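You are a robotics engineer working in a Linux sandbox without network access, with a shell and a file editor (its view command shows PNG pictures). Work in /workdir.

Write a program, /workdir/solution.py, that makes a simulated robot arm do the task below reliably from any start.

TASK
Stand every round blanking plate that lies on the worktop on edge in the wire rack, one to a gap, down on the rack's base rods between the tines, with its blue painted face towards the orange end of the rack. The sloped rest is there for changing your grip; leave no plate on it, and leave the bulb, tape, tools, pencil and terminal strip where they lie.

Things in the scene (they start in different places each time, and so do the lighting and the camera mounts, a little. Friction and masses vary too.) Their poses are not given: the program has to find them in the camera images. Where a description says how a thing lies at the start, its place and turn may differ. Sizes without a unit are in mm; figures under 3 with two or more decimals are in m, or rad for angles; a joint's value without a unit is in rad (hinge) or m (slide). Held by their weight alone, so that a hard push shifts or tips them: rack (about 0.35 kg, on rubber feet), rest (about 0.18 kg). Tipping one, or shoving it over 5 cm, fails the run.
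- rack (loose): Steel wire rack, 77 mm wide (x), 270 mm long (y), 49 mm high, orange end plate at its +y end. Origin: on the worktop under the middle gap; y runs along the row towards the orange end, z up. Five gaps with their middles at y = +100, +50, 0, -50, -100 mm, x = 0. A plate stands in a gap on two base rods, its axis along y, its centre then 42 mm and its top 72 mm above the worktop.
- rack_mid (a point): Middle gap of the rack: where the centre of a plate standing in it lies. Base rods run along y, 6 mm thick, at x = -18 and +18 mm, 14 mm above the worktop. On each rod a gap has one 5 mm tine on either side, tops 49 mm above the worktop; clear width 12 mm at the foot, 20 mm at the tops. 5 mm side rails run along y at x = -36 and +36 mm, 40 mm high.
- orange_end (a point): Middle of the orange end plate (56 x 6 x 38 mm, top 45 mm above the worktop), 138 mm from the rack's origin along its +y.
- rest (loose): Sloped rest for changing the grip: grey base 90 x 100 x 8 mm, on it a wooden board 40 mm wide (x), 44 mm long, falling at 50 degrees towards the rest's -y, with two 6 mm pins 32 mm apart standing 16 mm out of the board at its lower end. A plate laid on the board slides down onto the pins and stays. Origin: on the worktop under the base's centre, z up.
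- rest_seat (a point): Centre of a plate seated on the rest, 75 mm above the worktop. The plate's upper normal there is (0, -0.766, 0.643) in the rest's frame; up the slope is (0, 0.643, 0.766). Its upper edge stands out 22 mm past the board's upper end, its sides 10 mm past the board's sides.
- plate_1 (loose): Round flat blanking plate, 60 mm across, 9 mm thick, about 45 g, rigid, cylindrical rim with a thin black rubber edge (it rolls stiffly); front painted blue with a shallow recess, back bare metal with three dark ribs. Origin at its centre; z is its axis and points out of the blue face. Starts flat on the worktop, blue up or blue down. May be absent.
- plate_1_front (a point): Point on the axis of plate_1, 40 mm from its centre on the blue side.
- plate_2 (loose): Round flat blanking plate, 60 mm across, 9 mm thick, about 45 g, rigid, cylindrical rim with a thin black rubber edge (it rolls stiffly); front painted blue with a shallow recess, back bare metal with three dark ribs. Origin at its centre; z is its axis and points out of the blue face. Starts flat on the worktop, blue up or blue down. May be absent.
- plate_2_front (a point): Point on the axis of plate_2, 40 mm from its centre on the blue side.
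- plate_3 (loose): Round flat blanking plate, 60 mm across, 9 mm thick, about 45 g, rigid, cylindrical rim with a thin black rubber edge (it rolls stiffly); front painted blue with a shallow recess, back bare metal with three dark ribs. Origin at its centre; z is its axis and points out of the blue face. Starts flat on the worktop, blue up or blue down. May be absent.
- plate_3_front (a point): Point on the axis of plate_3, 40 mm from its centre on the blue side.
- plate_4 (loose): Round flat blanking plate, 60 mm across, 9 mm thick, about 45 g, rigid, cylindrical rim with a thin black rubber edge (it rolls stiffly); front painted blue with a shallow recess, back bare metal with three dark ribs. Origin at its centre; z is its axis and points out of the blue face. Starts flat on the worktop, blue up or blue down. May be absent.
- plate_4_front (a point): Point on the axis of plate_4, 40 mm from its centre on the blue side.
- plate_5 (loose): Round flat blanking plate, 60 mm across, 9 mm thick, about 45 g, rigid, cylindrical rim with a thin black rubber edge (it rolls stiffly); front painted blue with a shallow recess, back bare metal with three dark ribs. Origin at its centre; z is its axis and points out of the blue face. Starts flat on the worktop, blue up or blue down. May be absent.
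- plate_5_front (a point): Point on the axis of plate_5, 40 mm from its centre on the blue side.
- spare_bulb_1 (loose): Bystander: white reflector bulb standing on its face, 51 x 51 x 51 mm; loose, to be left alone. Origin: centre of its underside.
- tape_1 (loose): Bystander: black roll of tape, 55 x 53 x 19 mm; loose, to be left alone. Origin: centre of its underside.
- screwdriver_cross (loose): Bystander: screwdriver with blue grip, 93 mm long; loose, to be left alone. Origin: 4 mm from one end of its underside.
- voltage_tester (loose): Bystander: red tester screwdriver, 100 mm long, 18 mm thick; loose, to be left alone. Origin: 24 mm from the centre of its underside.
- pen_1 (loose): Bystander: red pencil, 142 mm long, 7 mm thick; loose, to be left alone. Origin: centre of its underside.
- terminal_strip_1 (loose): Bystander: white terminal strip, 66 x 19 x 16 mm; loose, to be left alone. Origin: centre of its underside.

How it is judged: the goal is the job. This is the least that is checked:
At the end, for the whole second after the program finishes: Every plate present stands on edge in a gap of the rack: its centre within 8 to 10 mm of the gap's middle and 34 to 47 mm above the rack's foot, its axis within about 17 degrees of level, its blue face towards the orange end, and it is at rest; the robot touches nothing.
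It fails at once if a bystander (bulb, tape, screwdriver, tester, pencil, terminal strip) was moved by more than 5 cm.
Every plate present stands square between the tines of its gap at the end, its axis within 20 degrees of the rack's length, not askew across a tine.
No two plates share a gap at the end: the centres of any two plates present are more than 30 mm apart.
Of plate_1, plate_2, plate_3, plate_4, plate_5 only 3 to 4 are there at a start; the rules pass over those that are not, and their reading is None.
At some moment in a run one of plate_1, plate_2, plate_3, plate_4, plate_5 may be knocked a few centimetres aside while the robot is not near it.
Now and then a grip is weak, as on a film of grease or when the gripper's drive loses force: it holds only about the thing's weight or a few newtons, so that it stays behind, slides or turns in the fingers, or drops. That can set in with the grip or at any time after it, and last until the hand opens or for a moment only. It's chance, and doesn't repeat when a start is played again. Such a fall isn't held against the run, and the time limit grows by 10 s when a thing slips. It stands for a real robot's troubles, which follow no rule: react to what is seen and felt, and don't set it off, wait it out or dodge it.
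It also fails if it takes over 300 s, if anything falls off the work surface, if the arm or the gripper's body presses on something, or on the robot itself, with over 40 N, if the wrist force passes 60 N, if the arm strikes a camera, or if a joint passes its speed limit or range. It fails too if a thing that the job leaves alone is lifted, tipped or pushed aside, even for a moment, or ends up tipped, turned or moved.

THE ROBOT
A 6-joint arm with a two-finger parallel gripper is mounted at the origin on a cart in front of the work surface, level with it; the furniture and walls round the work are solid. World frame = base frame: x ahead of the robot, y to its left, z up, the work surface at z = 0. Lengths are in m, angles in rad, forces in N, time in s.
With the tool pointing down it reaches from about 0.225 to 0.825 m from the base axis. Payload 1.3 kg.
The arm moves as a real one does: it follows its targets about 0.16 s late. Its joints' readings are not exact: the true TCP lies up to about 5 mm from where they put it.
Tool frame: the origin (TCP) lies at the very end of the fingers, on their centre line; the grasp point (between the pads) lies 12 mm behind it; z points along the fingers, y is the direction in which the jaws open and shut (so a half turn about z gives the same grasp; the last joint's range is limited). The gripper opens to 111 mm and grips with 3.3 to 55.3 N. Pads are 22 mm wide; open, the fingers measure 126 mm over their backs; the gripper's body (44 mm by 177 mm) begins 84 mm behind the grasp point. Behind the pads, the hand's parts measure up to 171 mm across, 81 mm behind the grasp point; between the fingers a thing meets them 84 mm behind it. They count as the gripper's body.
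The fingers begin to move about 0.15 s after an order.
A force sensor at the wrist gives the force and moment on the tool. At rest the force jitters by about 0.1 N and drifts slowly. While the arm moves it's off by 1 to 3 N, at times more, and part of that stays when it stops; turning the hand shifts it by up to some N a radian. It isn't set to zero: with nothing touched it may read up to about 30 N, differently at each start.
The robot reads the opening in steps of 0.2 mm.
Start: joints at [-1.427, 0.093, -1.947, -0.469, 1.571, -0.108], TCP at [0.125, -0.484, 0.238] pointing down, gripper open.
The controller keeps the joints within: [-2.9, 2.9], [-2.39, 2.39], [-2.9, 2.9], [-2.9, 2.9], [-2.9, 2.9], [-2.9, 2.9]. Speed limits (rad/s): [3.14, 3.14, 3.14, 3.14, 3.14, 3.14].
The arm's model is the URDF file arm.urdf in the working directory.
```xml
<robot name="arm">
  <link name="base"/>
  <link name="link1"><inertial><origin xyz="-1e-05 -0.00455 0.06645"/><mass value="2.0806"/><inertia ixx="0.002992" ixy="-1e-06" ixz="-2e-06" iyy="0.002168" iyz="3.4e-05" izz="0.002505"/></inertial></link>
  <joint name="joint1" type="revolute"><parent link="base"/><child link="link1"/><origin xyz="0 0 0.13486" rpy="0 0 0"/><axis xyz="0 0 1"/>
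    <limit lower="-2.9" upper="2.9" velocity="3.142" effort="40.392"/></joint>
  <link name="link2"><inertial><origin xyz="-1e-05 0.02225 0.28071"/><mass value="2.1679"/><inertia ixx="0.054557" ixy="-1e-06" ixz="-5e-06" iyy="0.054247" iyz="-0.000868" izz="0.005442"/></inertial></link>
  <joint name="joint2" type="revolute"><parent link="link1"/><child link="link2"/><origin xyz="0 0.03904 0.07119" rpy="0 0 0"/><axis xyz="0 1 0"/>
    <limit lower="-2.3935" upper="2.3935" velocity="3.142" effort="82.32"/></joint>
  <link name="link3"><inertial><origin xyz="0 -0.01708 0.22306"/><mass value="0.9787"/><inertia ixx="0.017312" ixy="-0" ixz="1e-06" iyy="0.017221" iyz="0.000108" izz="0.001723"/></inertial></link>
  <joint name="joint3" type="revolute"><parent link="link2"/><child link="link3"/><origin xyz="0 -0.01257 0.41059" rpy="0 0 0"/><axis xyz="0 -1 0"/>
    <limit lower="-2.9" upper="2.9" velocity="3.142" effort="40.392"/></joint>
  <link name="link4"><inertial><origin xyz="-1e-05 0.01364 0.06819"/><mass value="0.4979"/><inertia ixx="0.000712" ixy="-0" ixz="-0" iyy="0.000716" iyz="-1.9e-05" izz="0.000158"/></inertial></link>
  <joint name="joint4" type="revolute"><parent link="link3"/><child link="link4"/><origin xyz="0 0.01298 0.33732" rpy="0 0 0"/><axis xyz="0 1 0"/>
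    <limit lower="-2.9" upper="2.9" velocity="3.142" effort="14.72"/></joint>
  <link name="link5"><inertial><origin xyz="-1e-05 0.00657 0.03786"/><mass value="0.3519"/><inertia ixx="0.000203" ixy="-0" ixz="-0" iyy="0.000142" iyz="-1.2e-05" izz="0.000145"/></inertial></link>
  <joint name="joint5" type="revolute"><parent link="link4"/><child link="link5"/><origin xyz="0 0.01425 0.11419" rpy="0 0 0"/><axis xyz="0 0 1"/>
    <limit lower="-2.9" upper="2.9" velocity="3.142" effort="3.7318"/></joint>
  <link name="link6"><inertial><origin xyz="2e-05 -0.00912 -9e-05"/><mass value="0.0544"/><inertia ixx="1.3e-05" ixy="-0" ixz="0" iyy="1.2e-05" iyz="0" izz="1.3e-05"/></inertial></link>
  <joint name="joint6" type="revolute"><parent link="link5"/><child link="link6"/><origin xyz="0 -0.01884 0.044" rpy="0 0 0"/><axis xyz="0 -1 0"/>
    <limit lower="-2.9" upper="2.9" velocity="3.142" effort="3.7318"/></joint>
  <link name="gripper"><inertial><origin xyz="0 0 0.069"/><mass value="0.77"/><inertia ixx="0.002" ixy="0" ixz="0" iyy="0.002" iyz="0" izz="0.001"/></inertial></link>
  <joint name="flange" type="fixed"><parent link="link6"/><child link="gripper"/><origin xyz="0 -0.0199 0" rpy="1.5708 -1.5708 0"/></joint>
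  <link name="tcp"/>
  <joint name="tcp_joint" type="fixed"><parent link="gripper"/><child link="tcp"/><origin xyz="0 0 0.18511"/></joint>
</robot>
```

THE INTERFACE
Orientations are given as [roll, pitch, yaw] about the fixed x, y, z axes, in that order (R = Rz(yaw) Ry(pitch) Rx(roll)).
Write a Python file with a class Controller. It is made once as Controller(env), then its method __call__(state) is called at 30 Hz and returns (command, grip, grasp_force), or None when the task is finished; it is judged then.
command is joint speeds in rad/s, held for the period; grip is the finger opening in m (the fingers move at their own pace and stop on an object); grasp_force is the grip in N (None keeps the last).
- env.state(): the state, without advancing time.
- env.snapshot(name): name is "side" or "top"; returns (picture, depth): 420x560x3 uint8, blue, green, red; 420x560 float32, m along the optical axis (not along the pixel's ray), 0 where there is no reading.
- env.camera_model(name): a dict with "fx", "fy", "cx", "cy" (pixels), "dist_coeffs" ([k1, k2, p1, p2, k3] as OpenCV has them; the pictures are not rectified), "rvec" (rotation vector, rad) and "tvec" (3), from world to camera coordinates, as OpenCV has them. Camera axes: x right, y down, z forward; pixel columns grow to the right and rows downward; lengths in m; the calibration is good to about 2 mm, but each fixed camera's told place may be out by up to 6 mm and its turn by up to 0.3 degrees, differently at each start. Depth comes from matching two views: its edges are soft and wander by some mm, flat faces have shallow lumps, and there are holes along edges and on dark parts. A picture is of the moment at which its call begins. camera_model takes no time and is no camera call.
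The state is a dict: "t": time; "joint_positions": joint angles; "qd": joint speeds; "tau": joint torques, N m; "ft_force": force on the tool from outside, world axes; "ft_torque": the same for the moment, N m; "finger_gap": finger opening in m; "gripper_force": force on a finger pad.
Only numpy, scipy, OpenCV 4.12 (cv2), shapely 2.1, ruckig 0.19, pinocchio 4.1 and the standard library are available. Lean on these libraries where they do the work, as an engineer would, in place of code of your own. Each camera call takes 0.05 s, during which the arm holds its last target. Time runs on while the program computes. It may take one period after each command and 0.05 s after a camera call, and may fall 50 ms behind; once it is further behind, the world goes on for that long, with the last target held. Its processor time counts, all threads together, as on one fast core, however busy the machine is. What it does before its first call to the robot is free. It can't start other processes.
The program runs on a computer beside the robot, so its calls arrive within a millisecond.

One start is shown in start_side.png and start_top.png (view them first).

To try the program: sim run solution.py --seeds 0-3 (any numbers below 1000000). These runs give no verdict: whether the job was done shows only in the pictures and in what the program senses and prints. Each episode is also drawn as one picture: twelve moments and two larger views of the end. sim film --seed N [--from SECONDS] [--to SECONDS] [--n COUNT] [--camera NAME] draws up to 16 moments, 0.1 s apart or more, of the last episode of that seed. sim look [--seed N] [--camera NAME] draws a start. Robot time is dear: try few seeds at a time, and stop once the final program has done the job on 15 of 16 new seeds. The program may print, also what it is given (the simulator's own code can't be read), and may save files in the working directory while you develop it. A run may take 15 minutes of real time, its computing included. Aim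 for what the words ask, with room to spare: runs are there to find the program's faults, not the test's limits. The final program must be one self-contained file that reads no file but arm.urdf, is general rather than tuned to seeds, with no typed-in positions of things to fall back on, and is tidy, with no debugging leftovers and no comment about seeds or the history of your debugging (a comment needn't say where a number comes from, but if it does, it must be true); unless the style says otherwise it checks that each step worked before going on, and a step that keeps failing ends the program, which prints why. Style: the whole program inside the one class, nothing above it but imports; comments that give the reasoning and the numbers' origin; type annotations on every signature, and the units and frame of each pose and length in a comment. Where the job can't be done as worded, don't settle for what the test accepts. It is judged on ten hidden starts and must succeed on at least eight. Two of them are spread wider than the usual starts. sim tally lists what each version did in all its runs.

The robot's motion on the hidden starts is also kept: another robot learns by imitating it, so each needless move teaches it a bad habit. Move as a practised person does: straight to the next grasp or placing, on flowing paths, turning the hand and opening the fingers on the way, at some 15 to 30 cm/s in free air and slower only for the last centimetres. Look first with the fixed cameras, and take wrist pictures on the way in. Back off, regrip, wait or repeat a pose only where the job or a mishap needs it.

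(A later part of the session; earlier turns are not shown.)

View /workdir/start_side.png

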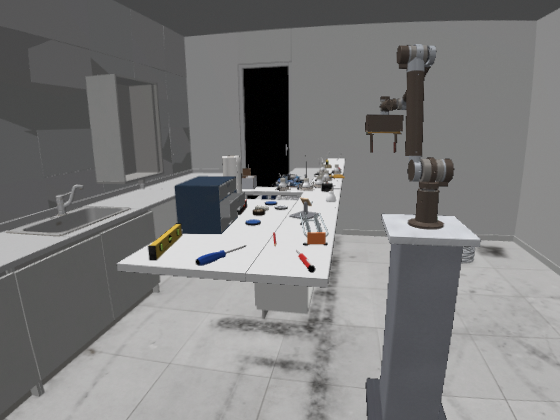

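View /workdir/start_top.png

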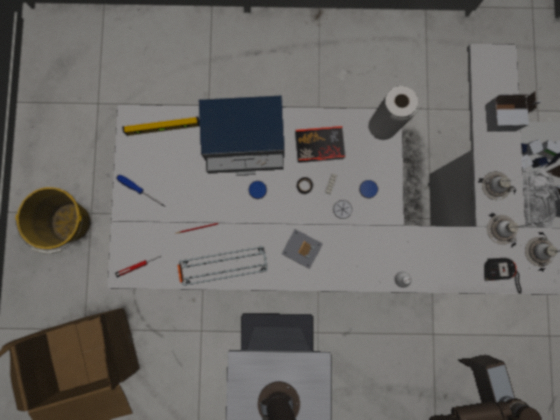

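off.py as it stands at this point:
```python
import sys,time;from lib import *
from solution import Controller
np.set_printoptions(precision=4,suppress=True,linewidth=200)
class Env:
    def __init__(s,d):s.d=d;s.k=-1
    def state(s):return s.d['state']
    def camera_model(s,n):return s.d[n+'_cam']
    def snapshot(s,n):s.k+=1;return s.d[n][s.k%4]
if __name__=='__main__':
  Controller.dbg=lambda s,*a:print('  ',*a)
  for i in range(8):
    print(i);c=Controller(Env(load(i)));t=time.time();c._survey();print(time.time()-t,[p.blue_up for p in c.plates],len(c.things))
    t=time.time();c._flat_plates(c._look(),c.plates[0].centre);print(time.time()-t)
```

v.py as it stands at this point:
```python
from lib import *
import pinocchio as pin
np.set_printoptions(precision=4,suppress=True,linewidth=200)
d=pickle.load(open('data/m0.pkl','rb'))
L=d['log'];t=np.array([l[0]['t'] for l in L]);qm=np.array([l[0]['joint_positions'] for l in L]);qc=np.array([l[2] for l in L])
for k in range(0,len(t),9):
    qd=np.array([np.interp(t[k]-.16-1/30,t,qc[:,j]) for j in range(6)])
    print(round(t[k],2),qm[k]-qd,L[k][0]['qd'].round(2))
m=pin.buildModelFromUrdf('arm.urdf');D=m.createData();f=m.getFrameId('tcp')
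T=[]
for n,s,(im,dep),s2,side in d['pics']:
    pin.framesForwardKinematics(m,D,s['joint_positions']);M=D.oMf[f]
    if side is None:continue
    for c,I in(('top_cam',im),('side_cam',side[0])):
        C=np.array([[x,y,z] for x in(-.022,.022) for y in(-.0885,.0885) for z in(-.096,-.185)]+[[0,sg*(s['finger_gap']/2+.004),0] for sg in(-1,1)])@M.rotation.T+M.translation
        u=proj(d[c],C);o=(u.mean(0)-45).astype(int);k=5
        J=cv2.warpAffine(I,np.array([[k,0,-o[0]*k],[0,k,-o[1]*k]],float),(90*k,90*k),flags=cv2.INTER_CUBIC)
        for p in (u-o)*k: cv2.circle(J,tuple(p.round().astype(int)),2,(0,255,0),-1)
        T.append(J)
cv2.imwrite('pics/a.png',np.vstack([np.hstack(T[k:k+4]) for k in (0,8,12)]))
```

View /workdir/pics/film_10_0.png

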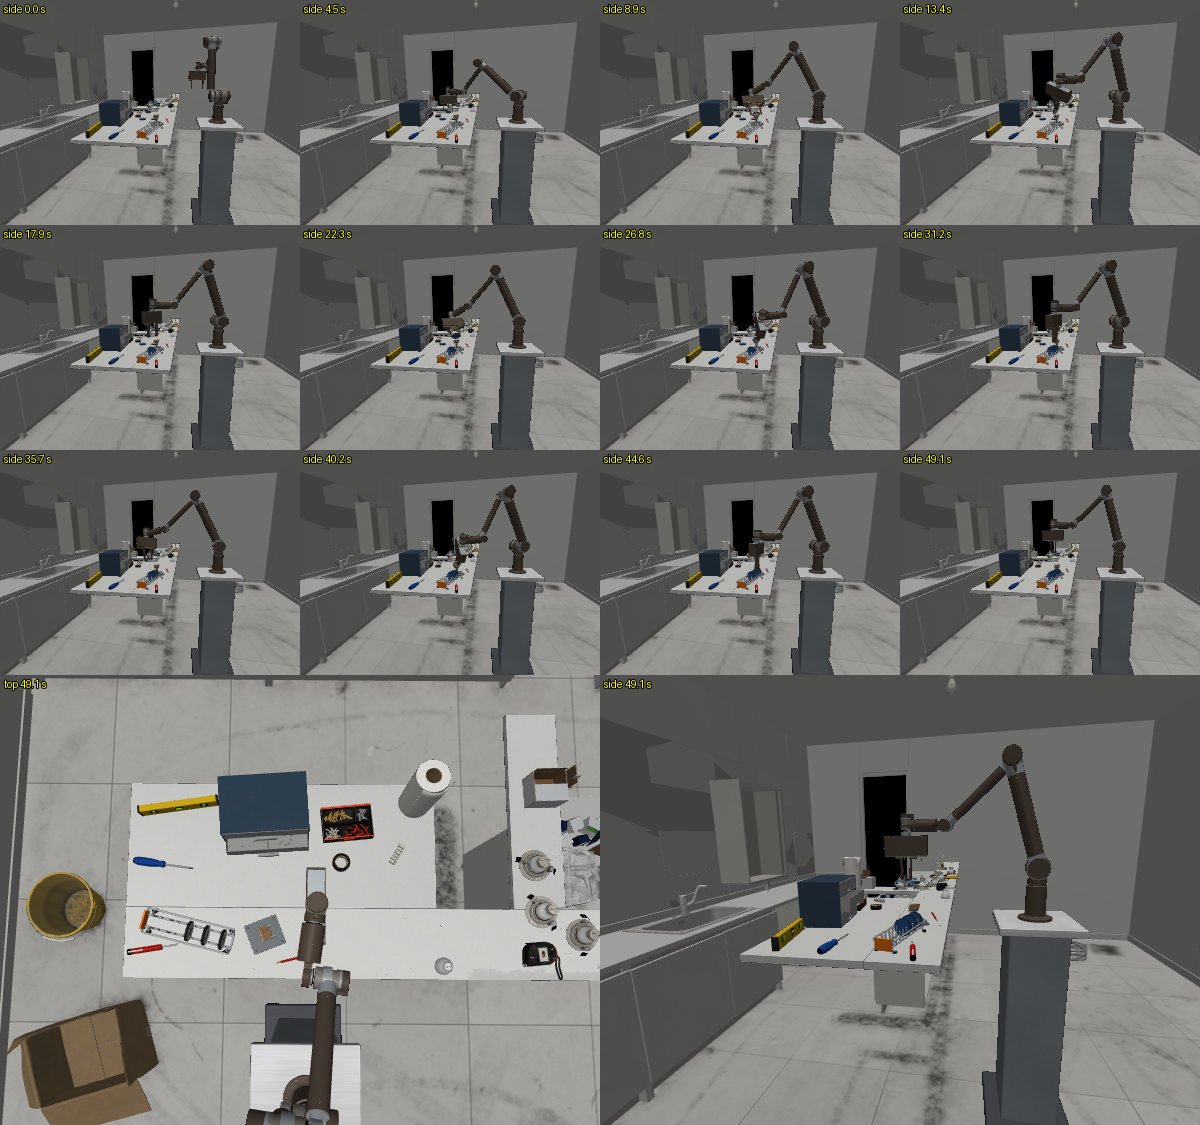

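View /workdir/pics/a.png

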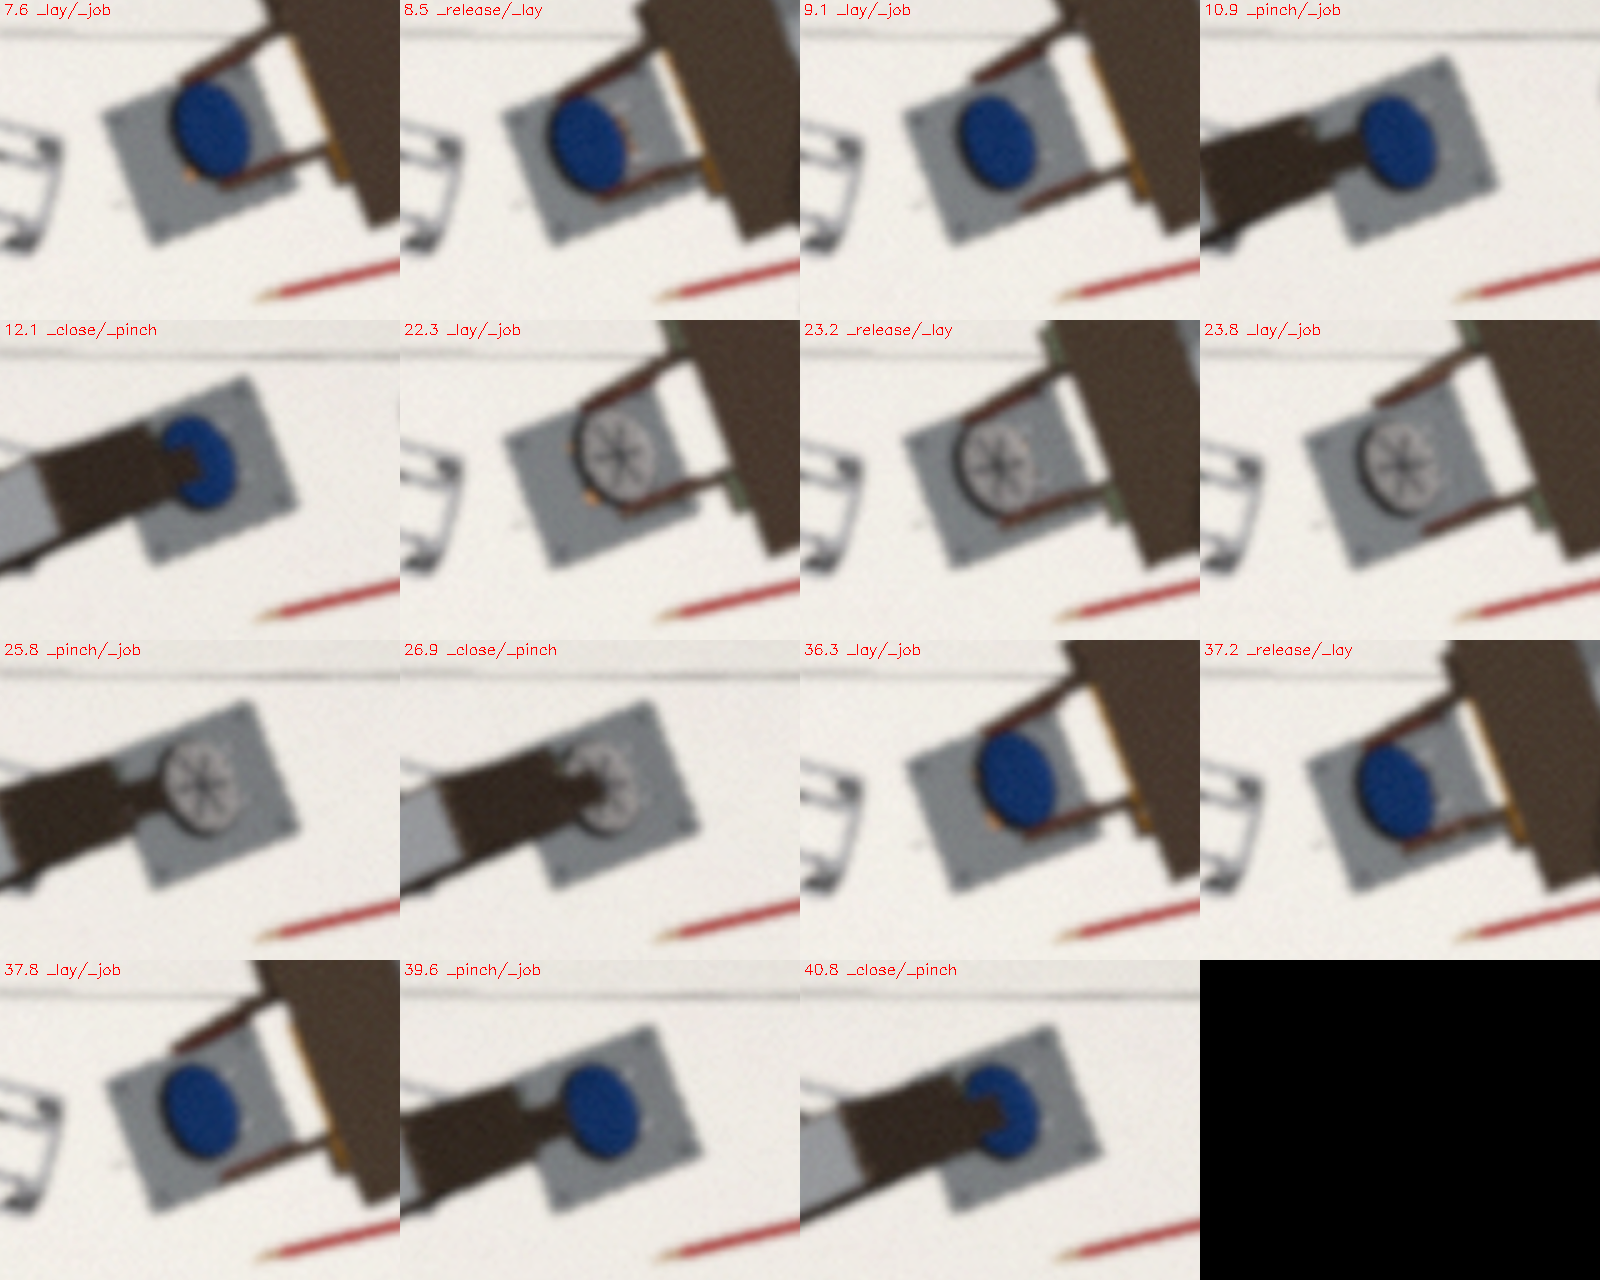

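```bash
cd /workdir; cat > tr.py <<'E'
import sys;from off import *
d=pickle.load(open(f'data/r{sys.argv[1]}.pkl','rb'));t0,t1=map(float,sys.argv[2:4]);step=int(sys.argv[4]) if len(sys.argv)>4 else 2
c=Controller(Env(load(0)))
for st,q,o,h in d['log'][::step]:
    if t0<=st['t']<=t1: print(f"{st['t']:.2f}",(c._fk(q)[0]*1000).round(1),(c._fk(st['joint_positions'])[0]*1000).round(1),st['ft_force'].round(1),o,round(st['finger_gap'],4),round(st['gripper_force'],1))
E
python3 tr.py 0 4.3 5.4; python3 tr.py 0 7.4 17;cat > v.py <<'E'
from off import *
d=pickle.load(open('data/r0.pkl','rb'));c=Controller(Env(load(0)));c._survey()
for tag,n,st,(im,dep) in d['pics'][4:]:
    if n!='top':continue
    p=c.Picture(np.float32(im),np.float32(im).mean(2),dep,st['joint_positions'])
    r,m=c._best_pose(c._rest_score(p),[c.rest]);s=''
    if tag=='_look/_lay/_job':
        x=c._fit_rim(p,c._placed(r,c.SEAT),c._turned(r,c.SEAT_NORMAL));s=(c._turned([0,0,-r[2]],x[0]-np.r_[r[:2],0]),x[1:])
    print(round(st['t'],1),tag,r,round(m,2),s)
E
python3 v.py
```

```text
4.32 [ 625.  -312.2   -3.5] [ 625.  -312.2    0.7] [  3.4   6.4 -10.9] 0.082 0.0821 0.0
4.38 [ 625.  -312.2   -4.9] [ 625.  -312.2   -0.8] [  2.8   6.2 -10.9] 0.082 0.0821 0.0
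4.45 [ 625.  -312.2   -6.4] [ 625.  -312.4   -2. ] [ 3.3  7.3 -8.6] 0.082 0.0821 1.7
4.52 [ 625.  -312.2   -7. ] [ 625.6 -313.3   -1.9] [ 2.6  5.7 -9.3] 0.082 0.0821 0.0
4.58 [ 625.8 -313.3   -0.9] [ 625.8 -313.4   -2.1] [-1.  10.8  3.1] 0.0 0.0821 8.0
4.65 [ 625.8 -313.3   -0.9] [ 625.8 -313.4   -2. ] [-0.9  9.4 -0.3] 0.0 0.0821 5.1
4.72 [ 625.8 -313.3   -0.9] [ 625.5 -313.5   -2.1] [-1.2  9.   0.8] 0.0 0.0814 5.6
4.78 [ 625.8 -313.3   -0.9] [ 624.7 -314.7   -2.3] [-3.9  9.4  7.1] 0.0 0.0746 9.6
4.90 [ 625.8 -313.3   -0.9] [ 623.8 -317.    -2.2] [-3.3 13.2 17.9] 0.0 0.0593 32.3
4.97 [ 625.8 -313.3   -0.9] [ 623.8 -317.4   -2.1] [ 3.8  6.  -4.2] 0.0 0.059 32.2
5.03 [ 625.8 -313.3   -0.6] [ 623.8 -317.3   -2.1] [ 2.8  6.2 -2.7] 0.0 0.059 31.6
5.10 [ 625.8 -313.3    1.4] [ 623.8 -317.3   -2.1] [ 2.8  6.3 -2.8] 0.0 0.059 31.8
5.17 [ 625.7 -313.3    6.8] [ 623.8 -317.3   -2.1] [ 2.8  6.  -2.6] 0.0 0.059 31.8
5.23 [ 625.7 -313.2   15.6] [ 623.8 -317.2   -2.1] [ 5.3  4.7 -4.8] 0.0 0.059 32.0
5.30 [ 625.6 -313.1   28. ] [ 622.1 -315.4   -2.1] [ 4.2  6.  -9.2] 0.0 0.059 30.0
5.37 [ 625.5 -312.9   42.8] [ 619.5 -313.    -0.4] [  2.7   6.6 -12.3] 0.0 0.059 30.0
7.43 [477.4 114.1  93. ] [482.9  97.1 103.1] [ 2.6  4.9 -5.9] 0.0 0.059 30.0
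7.50 [476.2 116.9  87.9] [481.  102.9 101.6] [ 2.7  5.  -5.3] 0.0 0.059 30.0
7.57 [475.5 118.5  85.1] [480.6 108.4  99.5] [ 3.5  5.1 -5. ] 0.0 0.059 30.0
7.68 [475.3 119.   84.2] [477.  114.9  91.5] [ 2.2  4.9 -5.8] 0.0 0.059 30.0
7.75 [474.8 120.   83. ] [476.4 116.7  88.9] [ 2.6  5.  -5.7] 0.0 0.059 30.0
7.82 [474.3 121.1  81.5] [476.2 117.8  87.1] [ 3.1  4.8 -5.5] 0.0 0.059 30.0
7.88 [473.7 122.3  79.9] [475.7 118.8  85.3] [ 2.9  4.7 -5. ] 0.0 0.059 30.0
7.95 [473.1 123.5  78.4] [475.  120.   83.5] [ 2.6  4.8 -5.4] 0.0 0.059 30.0
8.02 [472.5 124.6  76.9] [474.3 121.2  81.7] [ 2.8  4.5 -5.3] 0.0 0.059 30.0
8.08 [472.1 125.5  75.7] [473.7 122.5  80. ] [ 3.1  5.1 -5.4] 0.0 0.059 30.0
8.15 [472.  125.7  75.5] [473.  123.7  78.3] [ 2.6  4.7 -5.4] 0.0 0.059 30.0
8.22 [472.  125.7  75.5] [472.3 124.8  76.9] [ 2.5  4.9 -5.3] 0.0 0.059 30.0
8.28 [472.  125.7  75.5] [472.  125.4  76.1] [ 2.6  4.7 -5.5] 0.0 0.059 30.0
8.35 [472.  125.7  75.5] [472.  125.7  75.8] [ 2.5  4.4 -4.9] 0.0 0.059 30.0
8.42 [472.  125.7  75.5] [472.  125.8  75.7] [ 2.6  4.6 -5.2] 0.074 0.059 30.0
8.48 [472.  125.7  75.5] [472.  125.8  75.6] [ 2.7  4.5 -5.1] 0.074 0.059 30.0
8.60 [472.  125.7  75.5] [472.  125.9  75.6] [ 2.7  4.3 -5.1] 0.074 0.061 0.0
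8.67 [472.  125.7  75.5] [472.2 126.   75.8] [ 2.7  4.5 -4.9] 0.074 0.0689 0.0
8.73 [472.3 125.   76.1] [472.  125.9  75.7] [ 2.9  4.6 -5. ] 0.074 0.0727 0.0
8.80 [473.4 122.5  78.4] [472.2 126.   75.8] [ 3.   4.5 -4.9] 0.074 0.0737 0.0
8.87 [475.2 117.9  82.6] [472.  125.9  75.7] [ 2.9  4.6 -5.1] 0.074 0.0739 0.0
8.93 [477.5 112.5  87.5] [470.4 126.   75.6] [ 1.8  5.2 -4.7] 0.074 0.0739 0.0
9.00 [479.6 107.4  92.1] [469.1 123.4  75.5] [ 1.9  4.7 -5.5] 0.074 0.0739 0.0
9.07 [481.  104.1  95.1] [471.6 118.9  78.9] [ 2.4  4.1 -5.1] 0.074 0.0739 0.0
9.13 [481.5 102.8  96.3] [474.5 114.2  83.4] [ 3.2  4.6 -4.7] 0.032 0.0739 0.0
9.25 [481.5 102.8  96.7] [477.8 106.9  89.2] [ 3.   4.6 -4.8] 0.032 0.0739 0.0
9.32 [481.3 103.3  97.8] [479.4 103.4  91.6] [ 3.1  4.9 -5.2] 0.032 0.0739 0.0
9.38 [480.9 104.2 100. ] [480.3 100.4  93.2] [ 3.1  3.3 -5.5] 0.032 0.0706 0.0
9.45 [480.3 105.6 103.2] [480.1 101.2  95.1] [ 2.   5.  -5.7] 0.032 0.0617 0.0
9.52 [479.5 107.6 107. ] [483.3 101.1  98.9] [ 2.8  4.8 -5.4] 0.032 0.0516 0.0
9.58 [478.6 109.9 111.3] [484.1 100.2 102.3] [ 2.8  3.6 -5.3] 0.032 0.041 0.0
9.65 [477.5 112.5 115.2] [482.9 102.2 105.3] [ 2.2  4.  -5.6] 0.032 0.0343 0.0
9.72 [476.4 115.2 118.6] [482.2 104.1 109.1] [ 0.7  4.5 -6.4] 0.032 0.0326 0.0
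9.78 [475.3 117.9 121.4] [481.3 106.7 113.1] [ 0.4  4.9 -6.1] 0.032 0.0322 0.0
9.85 [474.2 120.6 123.5] [480.2 109.5 116.7] [-0.4  5.  -5.9] 0.032 0.0319 0.0
9.92 [473.  123.4 125.1] [479.  112.4 119.8] [-1.2  5.4 -7.5] 0.032 0.0319 0.0
9.98 [471.8 126.3 126. ] [477.8 115.5 122.3] [-2.8  5.6 -8.4] 0.032 0.0319 0.0
10.05 [470.7 129.2 126.4] [476.6 118.6 124.2] [-2.7  5.8 -8.7] 0.032 0.0319 0.0
10.12 [469.4 132.1 126.1] [475.4 121.8 125.4] [ -2.    4.2 -10.5] 0.032 0.0319 0.0
10.18 [468.2 135.1 125.2] [474.1 125.  126.1] [ -3.9   4.7 -10.1] 0.032 0.0319 0.0
10.25 [467.  138.2 123.7] [472.1 130.  127.5] [ -5.9   2.7 -11.2] 0.032 0.0319 0.0
10.32 [465.7 141.3 121.7] [471.7 135.5 129.5] [ -4.3   2.  -10.9] 0.032 0.0319 0.0
10.38 [464.5 144.1 119.2] [469.  141.4 128.3] [ -5.1   2.2 -12.5] 0.032 0.0319 0.0
10.45 [463.5 146.5 116.9] [467.5 144.3 126.6] [ -5.    1.4 -12.7] 0.032 0.0319 0.0
10.52 [462.8 148.3 114.9] [466.3 147.1 124.5] [ -4.8  -0.3 -12.6] 0.032 0.0319 0.0
10.58 [462.3 149.5 113.4] [464.9 150.6 122.1] [ -5.4   0.  -12.5] 0.032 0.0319 0.0
10.65 [462.3 149.5 112. ] [464.5 152.6 120.5] [ -4.5  -1.1 -12. ] 0.032 0.0319 0.0
10.72 [463.1 147.6 109.2] [463.1 154.3 118.2] [ -5.4  -1.3 -11.7] 0.032 0.0319 0.0
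10.78 [464.3 144.6 105.4] [463.1 154.8 116.8] [ -5.8  -1.3 -12.2] 0.032 0.0319 0.0
10.85 [465.4 141.7 101.7] [463.9 153.  114.7] [ -5.3  -1.5 -12.5] 0.032 0.0319 0.0
10.92 [466.2 139.9  99.4] [464.4 150.5 110.9] [ -4.5  -1.9 -12.7] 0.032 0.0319 0.0
11.03 [466.4 139.3  98.6] [465.  145.7 103.6] [ -5.   -2.2 -12.6] 0.032 0.0319 0.0
11.10 [466.8 138.2  97.2] [465.6 142.9 101.3] [ -5.2  -2.5 -12.8] 0.032 0.0319 0.0
11.17 [467.4 136.5  95.3] [466.4 140.8 100. ] [ -5.6  -1.7 -12.7] 0.032 0.0319 0.0
11.23 [468.1 134.8  93.3] [467.  139.2  98.6] [ -5.2  -1.5 -12.4] 0.032 0.0319 0.0
11.30 [468.7 133.1  91.3] [467.3 137.8  96.8] [ -5.5  -1.9 -12.2] 0.032 0.0319 0.0
11.37 [469.3 131.4  89.4] [467.8 136.1  94.8] [ -5.4  -2.  -12.2] 0.032 0.0319 0.0
11.43 [469.9 129.8  87.4] [468.3 134.5  92.9] [ -4.8  -1.7 -12.9] 0.032 0.0319 0.0
11.50 [470.4 128.6  86. ] [468.9 132.8  90.9] [ -5.2  -1.7 -13. ] 0.032 0.0319 0.0
11.57 [470.4 128.3  85.7] [469.4 131.1  88.9] [ -5.1  -1.6 -12.6] 0.032 0.0319 0.0
11.63 [470.4 128.3  85.7] [469.8 129.7  87.2] [ -5.3  -2.1 -11.9] 0.032 0.0319 0.0
11.70 [470.4 128.3  85.7] [470.1 128.7  86.3] [ -5.   -2.  -12.5] 0.032 0.0319 0.0
11.77 [470.4 128.3  85.7] [470.4 128.1  86. ] [ -4.9  -2.1 -12.4] 0.032 0.0319 0.0
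11.83 [470.4 128.3  85.7] [470.5 127.9  85.9] [ -4.8  -1.9 -12.6] 0.032 0.0319 0.0
11.90 [470.4 128.3  85.7] [470.5 128.   85.9] [ -4.6  -1.8 -12.6] 0.0 0.0319 0.0
11.97 [470.4 128.3  85.7] [470.6 128.   85.9] [ -4.7  -1.6 -12.6] 0.0 0.0319 0.0
12.03 [470.4 128.3  85.7] [470.6 128.   85.9] [ -4.7  -1.9 -12.7] 0.0 0.0314 0.0
12.10 [470.4 128.3  85.7] [470.5 128.   85.8] [ -4.8  -1.9 -12.7] 0.0 0.0245 0.0
12.22 [470.4 128.3  85.7] [470.5 128.   85.8] [ -4.9  -1.7 -12.6] 0.0 0.0089 30.0
12.28 [470.4 128.3  85.7] [470.5 128.   85.8] [ -5.   -1.6 -12.6] 0.0 0.0089 30.0
12.35 [470.4 128.4  86. ] [470.5 128.   85.8] [ -4.9  -1.5 -12.5] 0.0 0.0089 30.0
12.42 [470.1 129.3  87.8] [470.5 128.   85.8] [ -5.2  -1.5 -12.6] 0.0 0.0089 30.0
12.48 [469.2 131.4  92.6] [470.5 128.   85.8] [ -4.9  -1.5 -12.3] 0.0 0.0089 30.0
12.55 [467.8 134.8 100.1] [470.3 127.9  85.8] [ -3.9  -0.8 -11.5] 0.0 0.0089 30.0
12.62 [466.2 138.7 108.7] [467.5 127.4  86. ] [ -5.1  -1.7 -12.5] 0.0 0.0089 30.0
12.68 [464.8 142.6 117. ] [464.9 127.5  89.4] [ -5.3  -3.5 -13.5] 0.0 0.0089 30.0
12.75 [463.7 146.5 123.5] [463.8 131.5  96.5] [ -5.9  -1.8 -12.1] 0.0 0.0089 30.0
12.82 [463.3 150.8 127.4] [462.8 135.6 104.5] [ -5.4  -2.1 -12.7] 0.0 0.0089 30.0
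12.88 [463.4 155.9 129.5] [461.8 139.6 111.5] [ -5.6  -1.4 -12.2] 0.0 0.0089 30.0
12.95 [463.8 162.6 131.2] [461.1 144.1 116.9] [ -5.2  -2.6 -11.8] 0.0 0.0089 30.0
13.02 [464.3 171.1 133.2] [460.6 149.2 120.3] [ -4.8  -3.4 -12.7] 0.0 0.0089 30.0
13.08 [464.9 180.9 135.2] [460.4 155.1 122.6] [ -4.5  -2.6 -11.6] 0.0 0.0089 30.0
13.15 [465.4 190.9 137.1] [460.6 162.1 124.5] [ -4.4  -3.5 -11.8] 0.0 0.0089 30.0
13.22 [466.  200.9 138.6] [461.2 170.7 126.5] [ -5.2  -4.  -10.6] 0.0 0.0089 30.0
13.28 [466.6 210.9 139.9] [461.8 179.9 128.3] [ -5.   -4.5 -11.3] 0.0 0.0089 30.0
13.35 [467.2 220.9 140.9] [462.5 189.6 130. ] [-3.3 -5.3 -9.7] 0.0 0.0089 30.0
13.42 [467.8 231.  141.6] [463.1 199.4 131.3] [-3.3 -5.1 -9.4] 0.0 0.0089 30.0
13.48 [468.4 241.  142.1] [463.7 209.3 132.4] [-4.1 -5.8 -9.3] 0.0 0.0089 30.0
13.55 [468.9 251.  142.3] [464.2 219.2 133.6] [-2.8 -6.6 -9.2] 0.0 0.0089 30.0
13.62 [469.5 261.  142.2] [465.  229.2 135.4] [ -2.1  -7.2 -10.3] 0.0 0.0089 30.0
13.68 [470.1 271.1 141.8] [465.9 239.3 137.6] [-0.1 -7.8 -8.9] 0.0 0.0089 30.0
13.75 [470.7 281.1 141.2] [467.  249.5 139.3] [ 0.3 -7.6 -8.4] 0.0 0.0089 30.0
13.82 [471.3 291.1 140.3] [467.5 259.4 139.4] [ 0.5 -9.3 -9.4] 0.0 0.0089 30.0
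13.88 [471.9 301.1 139.2] [468.  269.3 139. ] [ 1.4 -9.1 -9.5] 0.0 0.0089 30.0
13.95 [472.4 310.9 137.8] [468.7 279.2 138.4] [ 2.  -8.4 -8.7] 0.0 0.0089 30.0
14.02 [472.9 319.5 136.3] [469.2 289.1 137.3] [ 3.4 -8.  -9.3] 0.0 0.0089 30.0
14.08 [473.3 326.3 135. ] [469.4 298.6 135.8] [ 4.9 -7.1 -8.4] 0.0 0.0089 30.0
14.15 [473.6 331.2 133.7] [469.5 307.3 133.9] [  5.6  -6.1 -10.4] 0.0 0.0089 30.0
14.22 [473.8 334.2 131. ] [469.9 315.  132.5] [  6.7  -6.9 -10.5] 0.0 0.0089 30.0
14.28 [473.8 335.3 125.5] [470.5 321.2 131.3] [  7.2  -6.3 -10.4] 0.0 0.0089 30.0
14.35 [473.8 335.5 118. ] [471.  325.7 129.4] [  7.6  -5.6 -10.4] 0.0 0.0089 30.0
14.42 [473.8 335.5 109.9] [471.5 328.5 125.7] [  7.3  -5.9 -10.7] 0.0 0.0089 30.0
14.48 [473.8 335.5 103.2] [473.2 331.  121.5] [  7.1  -5.7 -10.4] 0.0 0.0089 30.0
14.55 [473.7 335.5  99.3] [475.2 333.3 116.8] [  7.8  -5.6 -10.3] 0.0 0.0089 30.0
14.62 [473.7 335.5  98.2] [474.8 333.9 109.5] [  7.5  -5.8 -11.1] 0.0 0.0089 30.0
14.73 [473.7 335.5  97.2] [473.8 334.4 101. ] [  7.3  -5.8 -11.2] 0.0 0.0089 30.0
14.80 [473.7 335.5  95. ] [474.1 335.   99.7] [  7.6  -5.8 -10.7] 0.0 0.0089 30.0
14.87 [473.7 335.5  92.7] [474.2 335.4  98.6] [  7.4  -5.8 -10.9] 0.0 0.0089 30.0
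14.93 [473.7 335.5  90.3] [474.1 335.5  96.9] [  7.7  -5.6 -11. ] 0.0 0.0089 30.0
15.00 [473.7 335.4  88. ] [473.9 335.6  94.6] [  7.2  -5.7 -11.1] 0.0 0.0089 30.0
15.07 [473.7 335.4  85.7] [473.7 335.6  92.3] [  7.3  -5.6 -10.6] 0.0 0.0089 30.0
15.13 [473.7 335.4  83.3] [473.7 335.6  89.9] [  6.8  -5.5 -10.8] 0.0 0.0089 30.0
15.20 [473.7 335.4  81. ] [473.6 335.6  87.5] [  7.6  -6.  -10.6] 0.0 0.0089 30.0
15.27 [473.7 335.4  78.7] [473.6 335.6  85.2] [  7.5  -5.7 -10.9] 0.0 0.0089 30.0
15.33 [473.7 335.4  76.3] [473.6 335.6  82.8] [  7.3  -5.4 -11.1] 0.0 0.0089 30.0
15.40 [473.6 335.4  74. ] [473.6 335.6  80.5] [  7.4  -5.7 -10.9] 0.0 0.0089 30.0
15.47 [473.6 335.4  71.7] [473.5 335.6  78.1] [  7.3  -5.6 -11. ] 0.0 0.0089 30.0
15.53 [473.6 335.4  69.3] [473.5 335.6  75.8] [  7.4  -5.9 -11.1] 0.0 0.0089 30.0
15.60 [473.6 335.4  67. ] [473.5 335.6  73.5] [  7.9  -6.  -10.7] 0.0 0.0089 30.0
15.67 [473.6 335.4  64.7] [473.5 335.6  71.1] [  8.1  -5.5 -11.3] 0.0 0.0089 30.0
15.73 [473.6 335.4  62.3] [473.5 335.6  68.8] [  8.2  -5.5 -10.7] 0.0 0.0089 30.0
15.80 [473.6 335.4  60. ] [473.5 335.6  66.5] [  7.5  -5.3 -11.1] 0.0 0.0089 30.0
15.87 [473.6 335.4  57.7] [473.5 335.6  64.1] [  7.5  -5.1 -10.9] 0.0 0.0089 30.0
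15.93 [473.6 335.4  55.7] [473.5 335.6  61.8] [  7.7  -5.1 -11.1] 0.0 0.0089 30.0
16.00 [473.6 335.4  55.3] [473.4 335.6  59.5] [  7.5  -5.6 -10.5] 0.0 0.0089 30.0
16.07 [473.6 335.4  55.3] [473.3 335.5  57.4] [  7.8  -5.8 -11.1] 0.0 0.0089 30.0
16.13 [473.6 335.4  55.3] [473.4 335.4  56.2] [  7.4  -5.5 -10.7] 0.0 0.0089 30.0
16.20 [473.6 335.4  55.3] [473.9 334.8  55.8] [  7.7  -5.9 -11. ] 0.0 0.0089 30.0
16.27 [473.6 335.4  55.3] [474.1 334.7  55.6] [  7.5  -5.9 -10.2] 0.0 0.0089 30.0
16.33 [473.6 335.4  55.3] [474.1 334.8  55.6] [  7.3  -5.7 -10.1] 0.026 0.0089 30.0
16.40 [473.6 335.4  55.3] [474.1 334.8  55.6] [  7.2  -5.7 -10.2] 0.026 0.0089 30.0
16.52 [473.6 335.4  55.3] [474.  335.   55.6] [  7.4  -5.4 -10.3] 0.026 0.0142 0.0
16.58 [473.6 335.4  55.5] [473.9 335.2  55.5] [  7.6  -5.4 -10.4] 0.026 0.0223 0.0
16.65 [473.6 335.4  57.6] [473.8 335.3  55.5] [  7.5  -5.4 -10.5] 0.026 0.0252 0.0
16.72 [473.6 335.4  63. ] [473.7 335.4  55.5] [  7.4  -5.1 -10.5] 0.026 0.0257 0.0
16.78 [473.6 335.4  71.7] [473.6 335.4  55.5] [  7.6  -5.5 -10.4] 0.026 0.0259 0.0
16.85 [473.7 335.4  82.4] [471.2 334.   54.8] [  7.4  -5.7 -11.2] 0.026 0.0259 0.0
16.92 [473.7 335.5  93.5] [469.4 333.   59.1] [  7.4  -5.8 -11.8] 0.026 0.0259 0.0
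16.98 [473.7 335.2 103. ] [469.6 333.2  68.2] [  8.1  -5.5 -10.5] 0.082 0.0259 0.0
2.4 _look/_pick/_job [0.4785 0.1261 0.3903] 6.25 
4.8 _look/_close/_pick [0.4785 0.1261 0.3886] 6.26 
7.6 _look/_lay/_job [0.4793 0.1263 0.3949] 5.9 (array([ 0.0038, -0.0091,  0.0672]), (np.float64(0.0318297054160346), np.float64(0.3055555555555556)))
8.5 _look/_release/_lay [0.4788 0.1264 0.3908] 5.94 
9.1 _look/_lay/_job [0.4784 0.1255 0.3904] 6.13 (array([ 0.0003, -0.0026,  0.0749]), (np.float64(0.03218390651050864), np.float64(0.5833333333333334)))
10.9 _look/_pinch/_job [0.4784 0.1255 0.388 ] 5.64 
12.1 _look/_close/_pinch [0.478  0.1258 0.404 ] 5.62 
14.6 _look/_stand/_job [0.476  0.1251 0.3768] 6.23 
16.4 _look/_release/_stand [0.476  0.1251 0.379 ] 6.23 
18.2 _look/_pick/_job [0.4767 0.1249 0.4292] 3.26 
20.4 _look/_close/_pick [0.476  0.1251 0.3762] 6.19 
22.3 _look/_lay/_job [0.4771 0.1254 0.4031] 6.02 (array([ 0.0004, -0.0046,  0.0725]), (np.float64(0.02494503410232999), np.float64(0.5)))
23.2 _look/_release/_lay [0.4769 0.1255 0.4096] 6.11 
23.8 _look/_lay/_job [0.4758 0.1246 0.3822] 6.01 (array([0.0002, 0.0016, 0.0799]), (np.float64(0.02847920766792564), np.float64(0.5277777777777778)))
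25.8 _look/_pinch/_job [0.476  0.1247 0.3769] 5.64 
26.9 _look/_close/_pinch [0.4754 0.125  0.3899] 5.59 
28.7 _look/_stand/_job [0.4734 0.124  0.3803] 6.23 
30.5 _look/_release/_stand [0.4734 0.124  0.3805] 6.22 
32.1 _look/_pick/_job [0.4732 0.1243 0.3613] 5.05 
34.4 _look/_close/_pick [0.4735 0.124  0.382 ] 6.2 
36.3 _look/_lay/_job [0.4743 0.1244 0.3967] 6.12 (array([ 0.0034, -0.0104,  0.0656]), (np.float64(0.033382584792712465), np.float64(0.2777777777777778)))
37.2 _look/_release/_lay [0.4743 0.1244 0.4023] 6.16 
37.8 _look/_lay/_job [0.4734 0.1239 0.3794] 6.08 (array([ 0.001 , -0.0027,  0.0748]), (np.float64(0.031213755788386487), np.float64(0.5555555555555556)))
39.6 _look/_pinch/_job [0.473  0.1242 0.3899] 5.58 
40.8 _look/_close/_pinch [0.4732 0.1241 0.3834] 5.52 
43.4 _look/_stand/_job [0.4709 0.1228 0.3656] 6.17 
45.1 _look/_release/_stand [0.4707 0.1228 0.3756] 6.04 
47.5 _look/_job [0.4708 0.1229 0.3653] 6.2 
47.5 _look/_job [0.4709 0.1228 0.3656] 6.2 
47.5 _look/_job [0.4709 0.1229 0.364 ] 6.21 
47.6 _look/_job [0.4709 0.123  0.3717] 6.2
```

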